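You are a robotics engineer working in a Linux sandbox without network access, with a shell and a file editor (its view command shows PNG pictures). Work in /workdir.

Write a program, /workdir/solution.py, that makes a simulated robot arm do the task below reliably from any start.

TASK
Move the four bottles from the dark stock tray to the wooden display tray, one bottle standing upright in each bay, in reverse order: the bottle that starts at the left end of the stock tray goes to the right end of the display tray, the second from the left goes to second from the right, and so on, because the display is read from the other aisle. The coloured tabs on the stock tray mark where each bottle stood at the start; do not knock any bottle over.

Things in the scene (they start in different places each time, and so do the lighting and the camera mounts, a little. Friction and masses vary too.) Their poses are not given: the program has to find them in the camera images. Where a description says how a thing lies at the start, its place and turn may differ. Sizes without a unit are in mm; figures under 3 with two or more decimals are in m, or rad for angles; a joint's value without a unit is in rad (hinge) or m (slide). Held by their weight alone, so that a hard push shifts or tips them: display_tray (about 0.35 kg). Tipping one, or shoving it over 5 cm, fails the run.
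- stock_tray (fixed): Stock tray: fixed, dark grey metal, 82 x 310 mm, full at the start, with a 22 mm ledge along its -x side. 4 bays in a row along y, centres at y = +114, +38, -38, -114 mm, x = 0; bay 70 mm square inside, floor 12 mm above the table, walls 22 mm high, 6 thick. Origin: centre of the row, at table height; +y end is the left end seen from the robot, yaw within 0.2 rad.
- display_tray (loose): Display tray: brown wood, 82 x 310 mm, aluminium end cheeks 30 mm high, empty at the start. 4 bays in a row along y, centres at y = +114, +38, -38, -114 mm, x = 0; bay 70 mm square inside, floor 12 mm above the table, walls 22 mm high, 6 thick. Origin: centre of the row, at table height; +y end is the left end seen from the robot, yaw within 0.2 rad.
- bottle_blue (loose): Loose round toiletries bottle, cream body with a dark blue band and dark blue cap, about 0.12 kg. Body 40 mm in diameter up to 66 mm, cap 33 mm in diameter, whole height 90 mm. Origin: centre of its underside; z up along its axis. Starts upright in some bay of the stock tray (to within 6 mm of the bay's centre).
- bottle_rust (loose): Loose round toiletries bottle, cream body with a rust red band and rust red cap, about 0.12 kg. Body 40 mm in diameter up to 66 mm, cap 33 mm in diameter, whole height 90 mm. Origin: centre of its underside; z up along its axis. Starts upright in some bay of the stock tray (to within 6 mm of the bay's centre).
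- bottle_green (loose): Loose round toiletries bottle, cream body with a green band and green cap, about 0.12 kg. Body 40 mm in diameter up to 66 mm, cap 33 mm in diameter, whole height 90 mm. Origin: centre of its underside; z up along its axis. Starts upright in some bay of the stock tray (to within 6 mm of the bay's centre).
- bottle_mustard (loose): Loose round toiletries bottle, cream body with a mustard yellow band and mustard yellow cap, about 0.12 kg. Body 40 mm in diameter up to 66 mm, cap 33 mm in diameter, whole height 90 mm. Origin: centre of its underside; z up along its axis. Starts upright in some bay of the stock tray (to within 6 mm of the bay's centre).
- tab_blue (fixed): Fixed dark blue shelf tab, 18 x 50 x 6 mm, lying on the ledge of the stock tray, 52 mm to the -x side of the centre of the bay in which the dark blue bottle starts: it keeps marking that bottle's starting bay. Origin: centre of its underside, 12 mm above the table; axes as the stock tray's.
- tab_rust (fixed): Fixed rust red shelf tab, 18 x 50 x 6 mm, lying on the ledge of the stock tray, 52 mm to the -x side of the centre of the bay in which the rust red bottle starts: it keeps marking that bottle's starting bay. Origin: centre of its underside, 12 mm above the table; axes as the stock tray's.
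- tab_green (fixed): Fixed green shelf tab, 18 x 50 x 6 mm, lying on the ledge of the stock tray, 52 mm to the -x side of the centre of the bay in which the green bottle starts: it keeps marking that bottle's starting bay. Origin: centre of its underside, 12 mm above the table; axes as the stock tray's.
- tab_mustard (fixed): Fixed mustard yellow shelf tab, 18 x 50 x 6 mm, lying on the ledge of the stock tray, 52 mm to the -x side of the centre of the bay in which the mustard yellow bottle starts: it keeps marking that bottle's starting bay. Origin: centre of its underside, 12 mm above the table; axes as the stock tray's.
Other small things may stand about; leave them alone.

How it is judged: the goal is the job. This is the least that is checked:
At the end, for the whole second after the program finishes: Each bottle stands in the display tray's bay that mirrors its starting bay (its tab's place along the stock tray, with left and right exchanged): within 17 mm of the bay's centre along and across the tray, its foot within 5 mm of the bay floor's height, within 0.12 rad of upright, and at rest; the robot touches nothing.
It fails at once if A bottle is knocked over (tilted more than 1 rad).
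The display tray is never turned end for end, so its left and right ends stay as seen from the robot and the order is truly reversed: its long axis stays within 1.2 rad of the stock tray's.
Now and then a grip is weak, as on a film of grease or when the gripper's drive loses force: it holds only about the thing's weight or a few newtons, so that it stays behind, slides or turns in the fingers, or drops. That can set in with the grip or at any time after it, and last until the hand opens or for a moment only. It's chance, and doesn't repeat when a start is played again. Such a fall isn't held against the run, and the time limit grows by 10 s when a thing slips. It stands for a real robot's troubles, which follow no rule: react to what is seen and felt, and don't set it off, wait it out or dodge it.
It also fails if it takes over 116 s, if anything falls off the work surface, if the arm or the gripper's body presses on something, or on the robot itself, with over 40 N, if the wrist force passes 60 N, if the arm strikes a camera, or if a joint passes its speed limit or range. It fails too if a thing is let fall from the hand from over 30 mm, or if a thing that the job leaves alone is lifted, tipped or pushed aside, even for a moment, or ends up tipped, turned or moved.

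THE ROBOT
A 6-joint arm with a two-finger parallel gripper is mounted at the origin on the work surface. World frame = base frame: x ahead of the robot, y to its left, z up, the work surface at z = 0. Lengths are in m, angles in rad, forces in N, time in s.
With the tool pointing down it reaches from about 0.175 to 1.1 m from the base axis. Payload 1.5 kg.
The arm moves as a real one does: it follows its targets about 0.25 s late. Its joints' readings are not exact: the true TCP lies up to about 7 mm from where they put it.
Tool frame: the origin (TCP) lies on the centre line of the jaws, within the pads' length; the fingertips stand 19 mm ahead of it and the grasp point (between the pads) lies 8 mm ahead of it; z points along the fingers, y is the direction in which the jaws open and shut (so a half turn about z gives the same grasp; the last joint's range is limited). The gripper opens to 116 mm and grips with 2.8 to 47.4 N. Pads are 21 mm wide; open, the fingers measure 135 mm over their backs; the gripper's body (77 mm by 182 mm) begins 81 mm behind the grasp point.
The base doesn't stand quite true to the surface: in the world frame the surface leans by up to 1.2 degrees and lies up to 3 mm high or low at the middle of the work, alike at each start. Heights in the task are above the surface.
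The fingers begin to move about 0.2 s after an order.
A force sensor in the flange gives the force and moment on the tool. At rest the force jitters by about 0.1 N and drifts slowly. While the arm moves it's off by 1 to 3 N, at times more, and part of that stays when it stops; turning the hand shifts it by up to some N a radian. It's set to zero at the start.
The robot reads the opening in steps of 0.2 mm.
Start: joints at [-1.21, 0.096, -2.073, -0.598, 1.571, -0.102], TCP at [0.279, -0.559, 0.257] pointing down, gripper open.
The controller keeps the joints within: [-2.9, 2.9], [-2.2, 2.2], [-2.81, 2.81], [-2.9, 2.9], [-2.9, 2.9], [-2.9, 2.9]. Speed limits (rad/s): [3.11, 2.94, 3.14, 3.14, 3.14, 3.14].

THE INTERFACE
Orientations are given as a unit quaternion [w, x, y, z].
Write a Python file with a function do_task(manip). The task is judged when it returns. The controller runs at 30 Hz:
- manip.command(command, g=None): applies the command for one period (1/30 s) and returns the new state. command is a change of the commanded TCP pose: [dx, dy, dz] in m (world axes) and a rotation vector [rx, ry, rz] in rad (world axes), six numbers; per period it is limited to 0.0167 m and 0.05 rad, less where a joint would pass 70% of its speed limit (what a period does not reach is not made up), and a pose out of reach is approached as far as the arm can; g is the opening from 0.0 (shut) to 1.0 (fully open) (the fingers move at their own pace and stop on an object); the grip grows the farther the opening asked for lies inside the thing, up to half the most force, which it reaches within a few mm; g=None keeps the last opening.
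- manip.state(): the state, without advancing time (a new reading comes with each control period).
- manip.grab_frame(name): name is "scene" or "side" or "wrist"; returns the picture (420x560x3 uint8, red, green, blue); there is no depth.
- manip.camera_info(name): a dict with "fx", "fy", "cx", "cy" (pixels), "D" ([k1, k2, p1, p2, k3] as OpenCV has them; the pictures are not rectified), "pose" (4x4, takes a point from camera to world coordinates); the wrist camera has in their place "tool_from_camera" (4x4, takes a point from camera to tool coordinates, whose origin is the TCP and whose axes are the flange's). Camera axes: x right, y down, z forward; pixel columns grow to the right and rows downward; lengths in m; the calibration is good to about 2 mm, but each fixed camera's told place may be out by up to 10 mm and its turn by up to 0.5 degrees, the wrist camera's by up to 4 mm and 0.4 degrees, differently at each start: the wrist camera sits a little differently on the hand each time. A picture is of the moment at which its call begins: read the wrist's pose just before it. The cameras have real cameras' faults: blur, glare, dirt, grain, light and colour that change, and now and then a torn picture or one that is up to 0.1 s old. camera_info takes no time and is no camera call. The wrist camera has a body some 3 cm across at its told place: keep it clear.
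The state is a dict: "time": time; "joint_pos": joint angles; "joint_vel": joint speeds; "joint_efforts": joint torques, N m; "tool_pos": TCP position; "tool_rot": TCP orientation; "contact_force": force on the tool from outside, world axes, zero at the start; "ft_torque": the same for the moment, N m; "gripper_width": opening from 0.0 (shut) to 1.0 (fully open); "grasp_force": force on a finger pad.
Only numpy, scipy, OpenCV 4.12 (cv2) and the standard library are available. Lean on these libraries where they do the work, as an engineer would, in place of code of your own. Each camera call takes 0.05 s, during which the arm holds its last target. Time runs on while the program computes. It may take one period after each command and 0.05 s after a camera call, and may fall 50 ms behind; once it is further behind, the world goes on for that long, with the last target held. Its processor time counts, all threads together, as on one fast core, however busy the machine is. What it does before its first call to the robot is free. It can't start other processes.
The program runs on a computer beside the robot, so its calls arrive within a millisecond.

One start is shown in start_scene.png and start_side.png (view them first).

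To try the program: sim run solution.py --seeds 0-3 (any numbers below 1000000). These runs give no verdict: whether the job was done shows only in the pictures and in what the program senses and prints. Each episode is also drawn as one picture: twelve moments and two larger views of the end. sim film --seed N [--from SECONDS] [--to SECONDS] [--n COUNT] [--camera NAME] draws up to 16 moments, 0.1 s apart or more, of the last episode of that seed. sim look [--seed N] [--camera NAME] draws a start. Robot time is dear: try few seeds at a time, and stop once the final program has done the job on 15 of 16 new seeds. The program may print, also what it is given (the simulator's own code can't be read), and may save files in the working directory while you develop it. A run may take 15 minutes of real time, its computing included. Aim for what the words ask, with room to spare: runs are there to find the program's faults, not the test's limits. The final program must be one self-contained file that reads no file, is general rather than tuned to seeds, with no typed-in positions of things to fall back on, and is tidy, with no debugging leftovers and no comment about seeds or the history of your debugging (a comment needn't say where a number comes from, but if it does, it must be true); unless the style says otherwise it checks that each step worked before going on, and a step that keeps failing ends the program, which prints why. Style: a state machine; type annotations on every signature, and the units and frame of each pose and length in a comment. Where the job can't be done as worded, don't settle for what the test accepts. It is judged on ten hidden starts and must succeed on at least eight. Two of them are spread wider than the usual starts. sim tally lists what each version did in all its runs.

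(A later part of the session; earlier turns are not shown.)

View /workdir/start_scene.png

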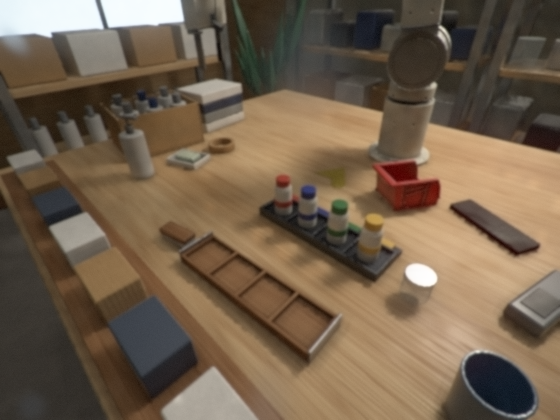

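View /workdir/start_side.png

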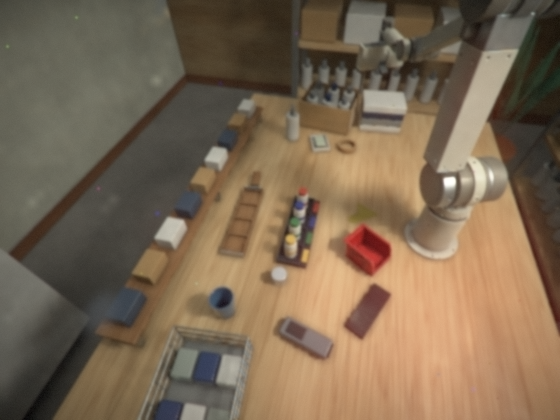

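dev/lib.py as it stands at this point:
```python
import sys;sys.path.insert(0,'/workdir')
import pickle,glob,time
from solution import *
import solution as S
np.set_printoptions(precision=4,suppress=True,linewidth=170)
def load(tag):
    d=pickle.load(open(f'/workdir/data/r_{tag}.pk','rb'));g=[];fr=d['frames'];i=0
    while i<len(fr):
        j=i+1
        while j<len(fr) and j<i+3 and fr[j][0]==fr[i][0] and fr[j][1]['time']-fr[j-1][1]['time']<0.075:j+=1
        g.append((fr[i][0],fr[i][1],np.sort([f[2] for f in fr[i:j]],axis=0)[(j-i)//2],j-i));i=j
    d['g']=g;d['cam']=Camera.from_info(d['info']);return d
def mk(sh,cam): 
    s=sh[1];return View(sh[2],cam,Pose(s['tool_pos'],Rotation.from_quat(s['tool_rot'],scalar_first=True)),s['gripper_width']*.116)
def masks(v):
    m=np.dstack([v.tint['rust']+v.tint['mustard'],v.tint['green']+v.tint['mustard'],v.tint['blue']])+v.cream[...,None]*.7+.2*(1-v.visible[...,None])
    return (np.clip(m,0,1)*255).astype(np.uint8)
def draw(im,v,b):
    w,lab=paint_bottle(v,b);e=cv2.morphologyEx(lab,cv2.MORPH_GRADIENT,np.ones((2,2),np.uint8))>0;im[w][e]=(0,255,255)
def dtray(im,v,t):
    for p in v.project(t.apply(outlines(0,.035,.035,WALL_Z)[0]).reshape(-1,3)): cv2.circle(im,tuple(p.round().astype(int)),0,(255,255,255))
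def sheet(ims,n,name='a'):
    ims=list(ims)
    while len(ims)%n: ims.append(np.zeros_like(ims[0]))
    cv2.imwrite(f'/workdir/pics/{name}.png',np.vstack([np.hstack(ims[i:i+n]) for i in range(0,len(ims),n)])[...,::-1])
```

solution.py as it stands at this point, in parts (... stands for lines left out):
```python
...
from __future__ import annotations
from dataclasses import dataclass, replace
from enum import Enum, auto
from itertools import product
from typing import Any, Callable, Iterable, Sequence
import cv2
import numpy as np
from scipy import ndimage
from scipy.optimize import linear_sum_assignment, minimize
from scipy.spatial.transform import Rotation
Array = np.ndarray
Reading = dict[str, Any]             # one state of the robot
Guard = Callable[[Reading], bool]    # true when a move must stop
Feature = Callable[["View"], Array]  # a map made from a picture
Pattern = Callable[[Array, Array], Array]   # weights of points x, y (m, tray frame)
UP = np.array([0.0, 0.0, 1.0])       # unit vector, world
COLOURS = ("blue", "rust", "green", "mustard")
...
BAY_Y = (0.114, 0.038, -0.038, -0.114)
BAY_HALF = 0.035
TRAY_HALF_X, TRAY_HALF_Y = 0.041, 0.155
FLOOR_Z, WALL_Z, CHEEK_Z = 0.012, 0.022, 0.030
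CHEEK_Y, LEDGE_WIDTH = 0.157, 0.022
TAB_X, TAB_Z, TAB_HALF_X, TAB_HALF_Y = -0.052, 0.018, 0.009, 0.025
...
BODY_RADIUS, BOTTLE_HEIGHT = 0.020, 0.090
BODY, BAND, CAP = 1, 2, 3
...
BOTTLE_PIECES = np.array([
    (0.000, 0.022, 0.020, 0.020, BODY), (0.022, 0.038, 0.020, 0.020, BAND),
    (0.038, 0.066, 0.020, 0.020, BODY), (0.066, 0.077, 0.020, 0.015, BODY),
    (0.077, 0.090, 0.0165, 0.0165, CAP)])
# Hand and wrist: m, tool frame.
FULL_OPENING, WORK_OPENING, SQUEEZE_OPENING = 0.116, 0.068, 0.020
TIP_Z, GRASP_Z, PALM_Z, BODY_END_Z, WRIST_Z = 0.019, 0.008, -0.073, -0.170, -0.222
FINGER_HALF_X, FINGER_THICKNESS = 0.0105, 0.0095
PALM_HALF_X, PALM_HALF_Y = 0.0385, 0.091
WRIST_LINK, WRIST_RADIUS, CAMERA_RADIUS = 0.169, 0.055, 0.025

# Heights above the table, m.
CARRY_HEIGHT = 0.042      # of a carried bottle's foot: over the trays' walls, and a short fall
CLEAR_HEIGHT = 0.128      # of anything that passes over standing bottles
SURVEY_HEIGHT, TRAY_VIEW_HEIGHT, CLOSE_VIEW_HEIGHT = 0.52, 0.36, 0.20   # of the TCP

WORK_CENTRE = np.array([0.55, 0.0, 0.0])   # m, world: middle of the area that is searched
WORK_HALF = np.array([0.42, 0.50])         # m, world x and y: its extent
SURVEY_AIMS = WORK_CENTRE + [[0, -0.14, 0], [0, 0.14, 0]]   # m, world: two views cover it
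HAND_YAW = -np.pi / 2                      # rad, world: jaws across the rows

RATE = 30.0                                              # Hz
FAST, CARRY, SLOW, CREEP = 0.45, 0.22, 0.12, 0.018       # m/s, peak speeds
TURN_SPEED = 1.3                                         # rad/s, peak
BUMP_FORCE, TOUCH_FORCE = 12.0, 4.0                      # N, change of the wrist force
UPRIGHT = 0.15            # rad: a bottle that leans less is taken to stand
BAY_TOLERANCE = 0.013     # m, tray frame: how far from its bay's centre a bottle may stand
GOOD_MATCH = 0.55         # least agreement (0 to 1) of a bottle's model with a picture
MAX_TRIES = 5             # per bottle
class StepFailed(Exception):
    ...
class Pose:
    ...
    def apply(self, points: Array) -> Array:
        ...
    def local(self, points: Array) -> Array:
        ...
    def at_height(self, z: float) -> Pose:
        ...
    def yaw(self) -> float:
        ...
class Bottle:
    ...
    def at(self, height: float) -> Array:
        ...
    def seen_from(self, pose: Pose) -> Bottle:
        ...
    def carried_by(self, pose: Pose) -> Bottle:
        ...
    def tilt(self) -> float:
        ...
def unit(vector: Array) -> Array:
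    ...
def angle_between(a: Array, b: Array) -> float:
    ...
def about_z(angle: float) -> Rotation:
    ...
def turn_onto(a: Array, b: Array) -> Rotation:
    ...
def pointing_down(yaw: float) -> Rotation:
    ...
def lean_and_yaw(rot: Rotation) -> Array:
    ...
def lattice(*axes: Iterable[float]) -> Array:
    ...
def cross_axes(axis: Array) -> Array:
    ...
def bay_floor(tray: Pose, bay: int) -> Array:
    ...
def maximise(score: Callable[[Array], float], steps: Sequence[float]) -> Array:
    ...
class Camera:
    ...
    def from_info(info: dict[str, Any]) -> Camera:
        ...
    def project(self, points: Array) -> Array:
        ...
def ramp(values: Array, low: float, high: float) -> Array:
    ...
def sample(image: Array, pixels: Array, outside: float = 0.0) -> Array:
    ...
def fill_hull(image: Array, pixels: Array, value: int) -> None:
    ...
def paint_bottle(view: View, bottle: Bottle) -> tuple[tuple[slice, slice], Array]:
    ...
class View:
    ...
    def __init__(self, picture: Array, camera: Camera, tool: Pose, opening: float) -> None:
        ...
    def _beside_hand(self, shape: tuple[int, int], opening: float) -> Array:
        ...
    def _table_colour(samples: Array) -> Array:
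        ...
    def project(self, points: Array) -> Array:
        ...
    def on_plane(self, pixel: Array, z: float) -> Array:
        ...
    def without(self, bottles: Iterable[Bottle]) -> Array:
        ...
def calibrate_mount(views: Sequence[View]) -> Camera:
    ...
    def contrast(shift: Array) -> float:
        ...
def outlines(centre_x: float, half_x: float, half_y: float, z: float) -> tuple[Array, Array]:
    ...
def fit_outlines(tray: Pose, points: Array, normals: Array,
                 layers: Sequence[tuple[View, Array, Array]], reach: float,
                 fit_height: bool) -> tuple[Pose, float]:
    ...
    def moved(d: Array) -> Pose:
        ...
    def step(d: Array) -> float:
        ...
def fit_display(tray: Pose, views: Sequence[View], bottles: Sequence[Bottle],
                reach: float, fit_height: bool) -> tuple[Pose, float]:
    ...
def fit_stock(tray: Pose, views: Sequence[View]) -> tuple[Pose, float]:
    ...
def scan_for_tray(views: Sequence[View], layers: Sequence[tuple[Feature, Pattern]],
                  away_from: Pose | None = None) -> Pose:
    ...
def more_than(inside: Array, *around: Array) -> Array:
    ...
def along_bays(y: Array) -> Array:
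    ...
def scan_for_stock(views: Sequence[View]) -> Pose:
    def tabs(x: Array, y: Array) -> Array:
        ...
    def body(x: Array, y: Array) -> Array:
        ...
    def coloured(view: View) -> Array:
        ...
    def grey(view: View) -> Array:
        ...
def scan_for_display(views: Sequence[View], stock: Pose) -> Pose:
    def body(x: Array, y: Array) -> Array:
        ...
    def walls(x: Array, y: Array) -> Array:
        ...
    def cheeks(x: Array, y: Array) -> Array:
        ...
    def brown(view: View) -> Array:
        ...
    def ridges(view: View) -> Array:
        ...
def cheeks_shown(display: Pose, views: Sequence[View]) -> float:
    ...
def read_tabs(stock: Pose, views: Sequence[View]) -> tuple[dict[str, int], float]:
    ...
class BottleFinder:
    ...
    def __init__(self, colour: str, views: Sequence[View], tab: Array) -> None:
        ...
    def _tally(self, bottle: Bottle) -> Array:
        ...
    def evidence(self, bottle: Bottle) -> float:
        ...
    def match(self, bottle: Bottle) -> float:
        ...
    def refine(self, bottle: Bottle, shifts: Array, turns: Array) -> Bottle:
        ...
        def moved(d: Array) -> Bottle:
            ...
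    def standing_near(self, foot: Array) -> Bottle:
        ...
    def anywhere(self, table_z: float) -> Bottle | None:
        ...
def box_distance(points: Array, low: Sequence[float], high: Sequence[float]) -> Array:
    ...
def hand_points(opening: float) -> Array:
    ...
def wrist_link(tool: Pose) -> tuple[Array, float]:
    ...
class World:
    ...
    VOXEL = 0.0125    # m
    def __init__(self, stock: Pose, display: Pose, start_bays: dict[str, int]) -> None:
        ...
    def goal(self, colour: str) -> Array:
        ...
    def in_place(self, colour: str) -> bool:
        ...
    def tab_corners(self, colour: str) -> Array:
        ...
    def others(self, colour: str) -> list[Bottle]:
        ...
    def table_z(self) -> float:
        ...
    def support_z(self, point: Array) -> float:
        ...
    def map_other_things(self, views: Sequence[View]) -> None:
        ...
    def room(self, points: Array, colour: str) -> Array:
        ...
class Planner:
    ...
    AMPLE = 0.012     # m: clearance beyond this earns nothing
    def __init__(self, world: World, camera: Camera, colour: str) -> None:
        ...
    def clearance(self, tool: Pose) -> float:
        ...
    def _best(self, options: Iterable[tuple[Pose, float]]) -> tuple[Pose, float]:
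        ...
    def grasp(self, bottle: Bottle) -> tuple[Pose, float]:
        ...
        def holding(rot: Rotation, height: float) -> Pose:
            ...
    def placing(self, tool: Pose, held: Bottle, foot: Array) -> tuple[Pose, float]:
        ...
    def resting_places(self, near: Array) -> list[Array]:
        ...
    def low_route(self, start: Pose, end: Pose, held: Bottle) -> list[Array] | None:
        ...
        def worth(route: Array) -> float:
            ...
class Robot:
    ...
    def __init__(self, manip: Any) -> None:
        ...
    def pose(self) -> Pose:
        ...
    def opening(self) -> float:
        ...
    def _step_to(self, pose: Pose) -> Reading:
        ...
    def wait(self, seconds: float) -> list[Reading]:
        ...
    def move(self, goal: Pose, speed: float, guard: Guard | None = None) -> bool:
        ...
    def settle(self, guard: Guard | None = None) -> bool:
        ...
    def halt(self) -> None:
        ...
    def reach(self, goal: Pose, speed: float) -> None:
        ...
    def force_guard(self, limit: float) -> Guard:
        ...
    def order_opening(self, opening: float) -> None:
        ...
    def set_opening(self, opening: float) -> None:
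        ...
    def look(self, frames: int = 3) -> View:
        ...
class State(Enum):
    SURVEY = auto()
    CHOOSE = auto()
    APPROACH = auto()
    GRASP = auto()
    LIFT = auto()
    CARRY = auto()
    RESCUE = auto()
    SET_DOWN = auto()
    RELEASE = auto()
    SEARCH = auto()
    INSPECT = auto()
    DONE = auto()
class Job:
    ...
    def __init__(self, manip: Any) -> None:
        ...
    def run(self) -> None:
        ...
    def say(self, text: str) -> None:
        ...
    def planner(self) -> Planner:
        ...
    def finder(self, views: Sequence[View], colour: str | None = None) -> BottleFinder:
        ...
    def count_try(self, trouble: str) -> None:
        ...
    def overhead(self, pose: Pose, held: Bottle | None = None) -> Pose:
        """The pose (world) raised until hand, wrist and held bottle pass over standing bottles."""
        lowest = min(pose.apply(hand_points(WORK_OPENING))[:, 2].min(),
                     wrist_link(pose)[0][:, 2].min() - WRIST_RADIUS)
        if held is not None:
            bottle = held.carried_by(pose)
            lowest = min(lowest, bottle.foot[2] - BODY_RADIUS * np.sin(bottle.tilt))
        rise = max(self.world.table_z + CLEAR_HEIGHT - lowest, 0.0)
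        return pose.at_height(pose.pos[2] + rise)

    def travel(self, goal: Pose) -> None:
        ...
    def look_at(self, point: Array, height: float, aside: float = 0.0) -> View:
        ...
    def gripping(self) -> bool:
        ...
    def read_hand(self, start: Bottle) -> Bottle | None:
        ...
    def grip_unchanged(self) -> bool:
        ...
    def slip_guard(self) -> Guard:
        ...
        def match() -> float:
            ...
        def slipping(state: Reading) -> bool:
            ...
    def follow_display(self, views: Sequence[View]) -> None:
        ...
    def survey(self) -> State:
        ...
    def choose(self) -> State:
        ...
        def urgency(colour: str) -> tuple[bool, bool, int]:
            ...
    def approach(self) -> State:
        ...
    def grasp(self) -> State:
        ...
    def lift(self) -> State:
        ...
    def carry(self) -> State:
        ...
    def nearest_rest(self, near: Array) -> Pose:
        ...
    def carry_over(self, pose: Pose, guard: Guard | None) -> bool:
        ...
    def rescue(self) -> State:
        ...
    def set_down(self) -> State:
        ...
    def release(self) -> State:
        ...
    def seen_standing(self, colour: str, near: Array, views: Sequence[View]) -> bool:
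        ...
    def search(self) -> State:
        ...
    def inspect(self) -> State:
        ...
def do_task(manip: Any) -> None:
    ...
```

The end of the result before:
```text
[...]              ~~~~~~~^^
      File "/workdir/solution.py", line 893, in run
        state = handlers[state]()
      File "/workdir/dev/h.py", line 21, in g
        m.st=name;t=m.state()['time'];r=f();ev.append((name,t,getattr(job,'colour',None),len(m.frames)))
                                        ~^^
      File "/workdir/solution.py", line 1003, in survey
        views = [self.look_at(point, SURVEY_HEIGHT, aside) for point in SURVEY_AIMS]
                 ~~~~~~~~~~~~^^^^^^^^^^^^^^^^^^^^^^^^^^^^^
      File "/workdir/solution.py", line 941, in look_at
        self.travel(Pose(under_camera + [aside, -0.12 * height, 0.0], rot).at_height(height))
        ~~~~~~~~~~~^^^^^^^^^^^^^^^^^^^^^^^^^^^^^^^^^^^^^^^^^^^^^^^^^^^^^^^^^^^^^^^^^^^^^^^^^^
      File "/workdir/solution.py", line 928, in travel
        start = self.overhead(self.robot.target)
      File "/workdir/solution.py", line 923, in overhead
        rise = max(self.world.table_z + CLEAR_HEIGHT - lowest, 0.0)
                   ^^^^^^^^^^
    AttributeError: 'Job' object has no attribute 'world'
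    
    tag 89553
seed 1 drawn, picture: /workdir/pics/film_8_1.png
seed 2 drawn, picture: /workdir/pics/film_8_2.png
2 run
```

```bash
cd /workdir; python3 - <<'E'
exec(open('dev/ed.py').read())
rep("self.world.table_z + CLEAR_HEIGHT - lowest","CLEAR_HEIGHT - lowest")
rep('''# Heights above the table, m.
CARRY_HEIGHT = 0.042      # of a carried bottle's foot: over the trays' walls, and a short fall
CLEAR_HEIGHT = 0.128      # of anything that passes over standing bottles
SURVEY_HEIGHT, TRAY_VIEW_HEIGHT, CLOSE_VIEW_HEIGHT = 0.52, 0.36, 0.20   # of the TCP''','''CARRY_HEIGHT = 0.042      # m above the table: a carried bottle's foot, just over the trays
CLEAR_HEIGHT = 0.128      # m, world z: whatever is higher passes over standing bottles
SURVEY_HEIGHT, TRAY_VIEW_HEIGHT, CLOSE_VIEW_HEIGHT = 0.52, 0.36, 0.20   # m, world z of the TCP''')
save()
E
wc -l solution.py; sim run dev/h.py --seeds 1
```

```text
1234 solution.py
seed 1: stopped at 67.15 s: the program stopped with an error, or used up its computing time (67.15 s, 1.3 s of it while the program computed)
  peaks (forces smoothed over 0.04 s; joint_speed as a share of its limit): {'wrist_N': 23.57, 'joint_speed': 0.37}
  printed:
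    Traceback (most recent call last):
      File "/workdir/dev/h.py", line 38, in do_task
        def do_task(manip): run(manip)
                            ~~~^^^^^^^
      File "/workdir/dev/h.py", line 37, in run
        pickle.dump(dict(info=manip.camera_info('wrist'),log=m.log,frames=m.frames,ev=ev),open(f'/workdir/data/r_{tag}.pk','wb'))
        ~~~~~~~~~~~^^^^^^^^^^^^^^^^^^^^^^^^^^^^^^^^^^^^^^^^^^^^^^^^^^^^^^^^^^^^^^^^^^^^^^^^^^^^^^^^^^^^^^^^^^^^^^^^^^^^^^^^^^^^^^
    OSError: [Errno 27] File too large
      8.0 s  stock, left to right: rust, blue, mustard, green
       [0.0-8.0] survey->CHOOSE stock [ 0.6164 -0.0669 -0.0041] 0.173 disp [ 0.3967  0.141  -0.0034] -0.047 mount [0.0023 0.0017 0.0018]
       [8.0-9.6] approach->GRASP [ 0.6368 -0.1741  0.0079] lean [-0.      0.      0.     -1.5077]
       [9.6-12.0] grasp->LIFT held [-0.0005  0.      0.049 ] seen [-0.0008  0.      0.0491] [ 0.0245  0.     -0.9997] w 0.0395 f 23.7
       [12.0-13.0] lift->CARRY 
       [13.0-18.8] carry->SET_DOWN 
       [18.8-21.3] set_down->RELEASE dz -0.0068
     23.4 s  green: in its bay
       [21.3-23.4] release->CHOOSE off [ 0.0025 -0.0001  0.    ] disp [ 0.3946  0.1381 -0.0034]
       [23.4-25.4] approach->GRASP [ 0.6233 -0.1069  0.0079] lean [-0.      0.      0.     -1.5059]
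       [25.4-27.8] grasp->LIFT held [-0.0006  0.      0.0491] seen [-0.0153  0.      0.0533] [ 0.1722 -0.     -0.9851] w 0.0395 f 23.7
       [27.8-28.8] lift->CARRY 
       [28.8-32.6] carry->SET_DOWN 
       [32.6-34.8] set_down->RELEASE dz -0.0048
     36.9 s  mustard: in its bay
       [34.8-36.9] release->CHOOSE off [ 0.0002 -0.0032  0.    ] disp [ 0.3956  0.1389 -0.0034]
       [36.9-38.6] approach->GRASP [ 0.6102 -0.0303  0.0079] lean [-0.      0.      0.     -1.5077]
       [38.6-40.9] grasp->LIFT held [-0.0006  0.      0.0491] seen [-0.0017 -0.      0.0532] [ 0.0145 -0.     -0.9999] w 0.0395 f 23.7
       [40.9-42.0] lift->CARRY 
       [42.0-44.9] carry->SET_DOWN 
       [44.9-47.0] set_down->RELEASE dz -0.0028
     49.2 s  blue: in its bay
       [47.0-49.2] release->CHOOSE off [ 0.0013 -0.0025  0.    ] disp [ 0.3959  0.1396 -0.0034]
       [49.2-50.7] approach->GRASP [0.5968 0.0417 0.0079] lean [-0.      0.      0.     -1.5082]
       [50.7-53.0] grasp->LIFT held [-0.0005  0.      0.0491] seen [-0.0028 -0.      0.0531] [ 0.0305  0.     -0.9995] w 0.0395 f 23.7
       [53.0-54.1] lift->CARRY 
       [54.1-56.1] carry->RESCUE 
     56.2 s  rust: it has slipped in the fingers
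       [56.1-57.5] rescue->SET_DOWN held [-0.0197 -0.      0.0506] seen [-0.0197 -0.      0.0506] [ 0.2359 -0.     -0.9718] w 0.0395 f 23.7
       [57.5-59.8] set_down->RELEASE dz -0.0026
     62.5 s  rust: it does not stand as it should
       [59.8-62.5] release->SEARCH off [ 0.0721  0.0132 -0.0149] disp [ 0.3959  0.1396 -0.0034]
     67.2 s  Stopped in SEARCH: the rust bottle is nowhere to be seen.
    tag 88220
seed 1 drawn, picture: /workdir/pics/film_9_1.png
1 run
```

View /workdir/pics/film_9_1.png

```bash
cd /workdir; ls -la data; sim film --seed 1 --from 53.5 --to 62.5 --n 16 --camera wrist; sed -n 1,30p solution.py | cat -A | head -30
```

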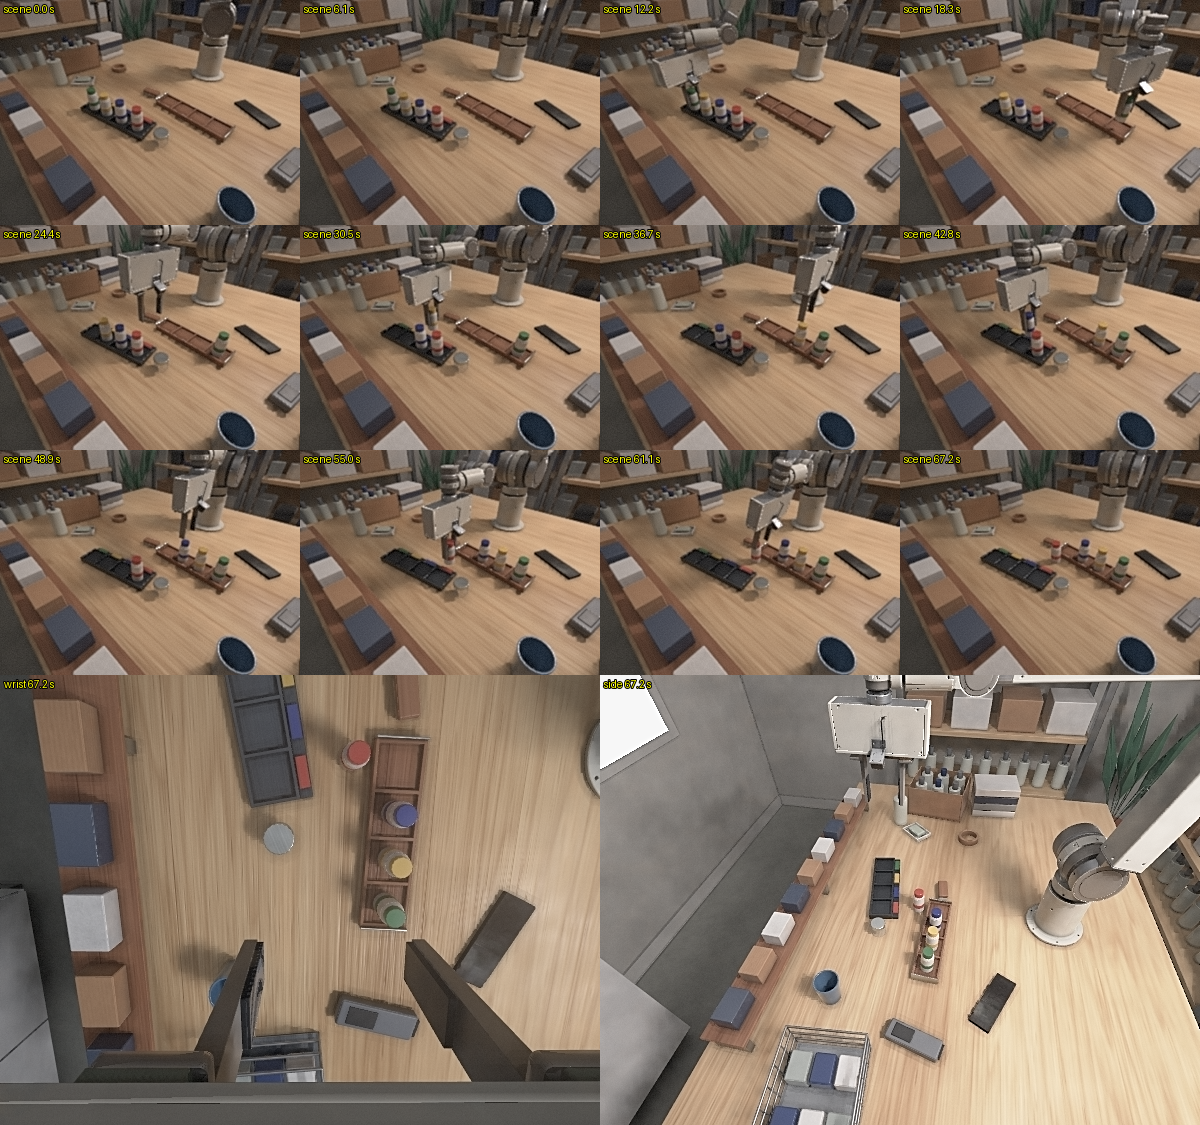

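```text
total 84596
drwxr-xr-x 2 agent agent     4096 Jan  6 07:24 .
drwxr-xr-x 5 agent agent     4096 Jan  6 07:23 ..
-rw-r--r-- 1 agent agent  6499167 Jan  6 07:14 ex2_1168_88220.pk
-rw-r--r-- 1 agent agent  6499167 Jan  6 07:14 ex2_1171_89553.pk
-rw-r--r-- 1 agent agent  6499167 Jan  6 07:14 ex2_1172_89604.pk
-rw-r--r-- 1 agent agent 67108864 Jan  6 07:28 r_88220.pk
-rw-r--r-- 1 agent agent     5714 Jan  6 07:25 r_89553.pk
picture: /workdir/pics/part_0_1.png
"""Move four bottles from the stock tray to the display tray, in reverse order.$
$
Everything is located with the wrist camera. A state machine (class Job) takes the bottles$
one at a time and checks each step; a bottle that slips is put down, or searched for, and$
taken again.$
$
Units: m, rad, s and N; picture coordinates are in pixels. Frames:$
  world   the robot's base frame, z up; used wherever no other frame is named$
  tool    origin at the TCP, z along the fingers, y across the jaws$
  tray    origin at the centre of the row at table height, +y to the left end, z up$
  bottle  origin at the centre of the underside (the foot); heights run along its axis$
"""$
from __future__ import annotations$
$
from dataclasses import dataclass, replace$
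from enum import Enum, auto$
from itertools import product$
from typing import Any, Callable, Iterable, Sequence$
$
import cv2$
import numpy as np$
from scipy import ndimage$
from scipy.optimize import linear_sum_assignment, minimize$
from scipy.spatial.transform import Rotation$
$
Array = np.ndarray$
Reading = dict[str, Any]             # one state of the robot$
Guard = Callable[[Reading], bool]    # true when a move must stop$
Feature = Callable[["View"], Array]  # a map made from a picture$
Pattern = Callable[[Array, Array], Array]   # weights of points x, y (m, tray frame)$
```

View /workdir/pics/part_0_1.png

```bash
cd /workdir; cat > dev/t3.py <<'E'
import pickletools,io,numpy as np,cv2
b=open('/workdir/data/r_88220.pk','rb').read();fr=[]
try:
    for op,arg,pos in pickletools.genops(b):
        if isinstance(arg,(bytes,bytearray)) and len(arg)==420*560*3: fr.append(np.frombuffer(arg,np.uint8).reshape(420,560,3))
except Exception as e: print(e)
print(len(fr))
from lib import *
cam=Camera.from_info(pickle.load(open('/workdir/data/r_89553.pk','rb'))['info'])
ims=[]
idx=[12,15,18,30,44,50,56,59,70,76,88,92]
for i in idx:
    v=View(fr[i],cam,Pose(np.zeros(3),Rotation.identity()),.04);ims+=[fr[i],masks(v)]
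sheet([cv2.resize(i,None,fx=.6,fy=.6) for i in ims],6)
E
python3 dev/t3.py
```

View /workdir/pics/a.png

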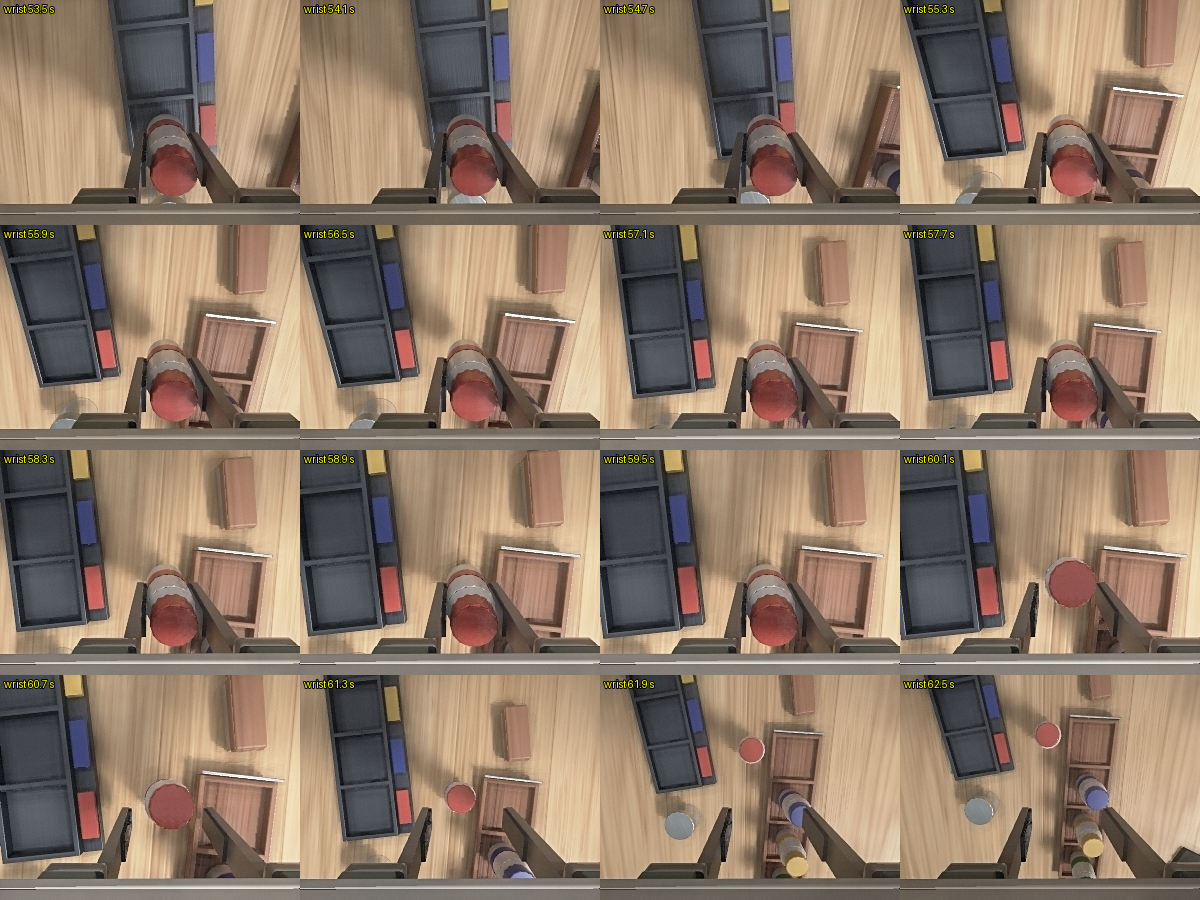

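```text
expected 705600 bytes in a bytes4, but only 530624 remain
93
```

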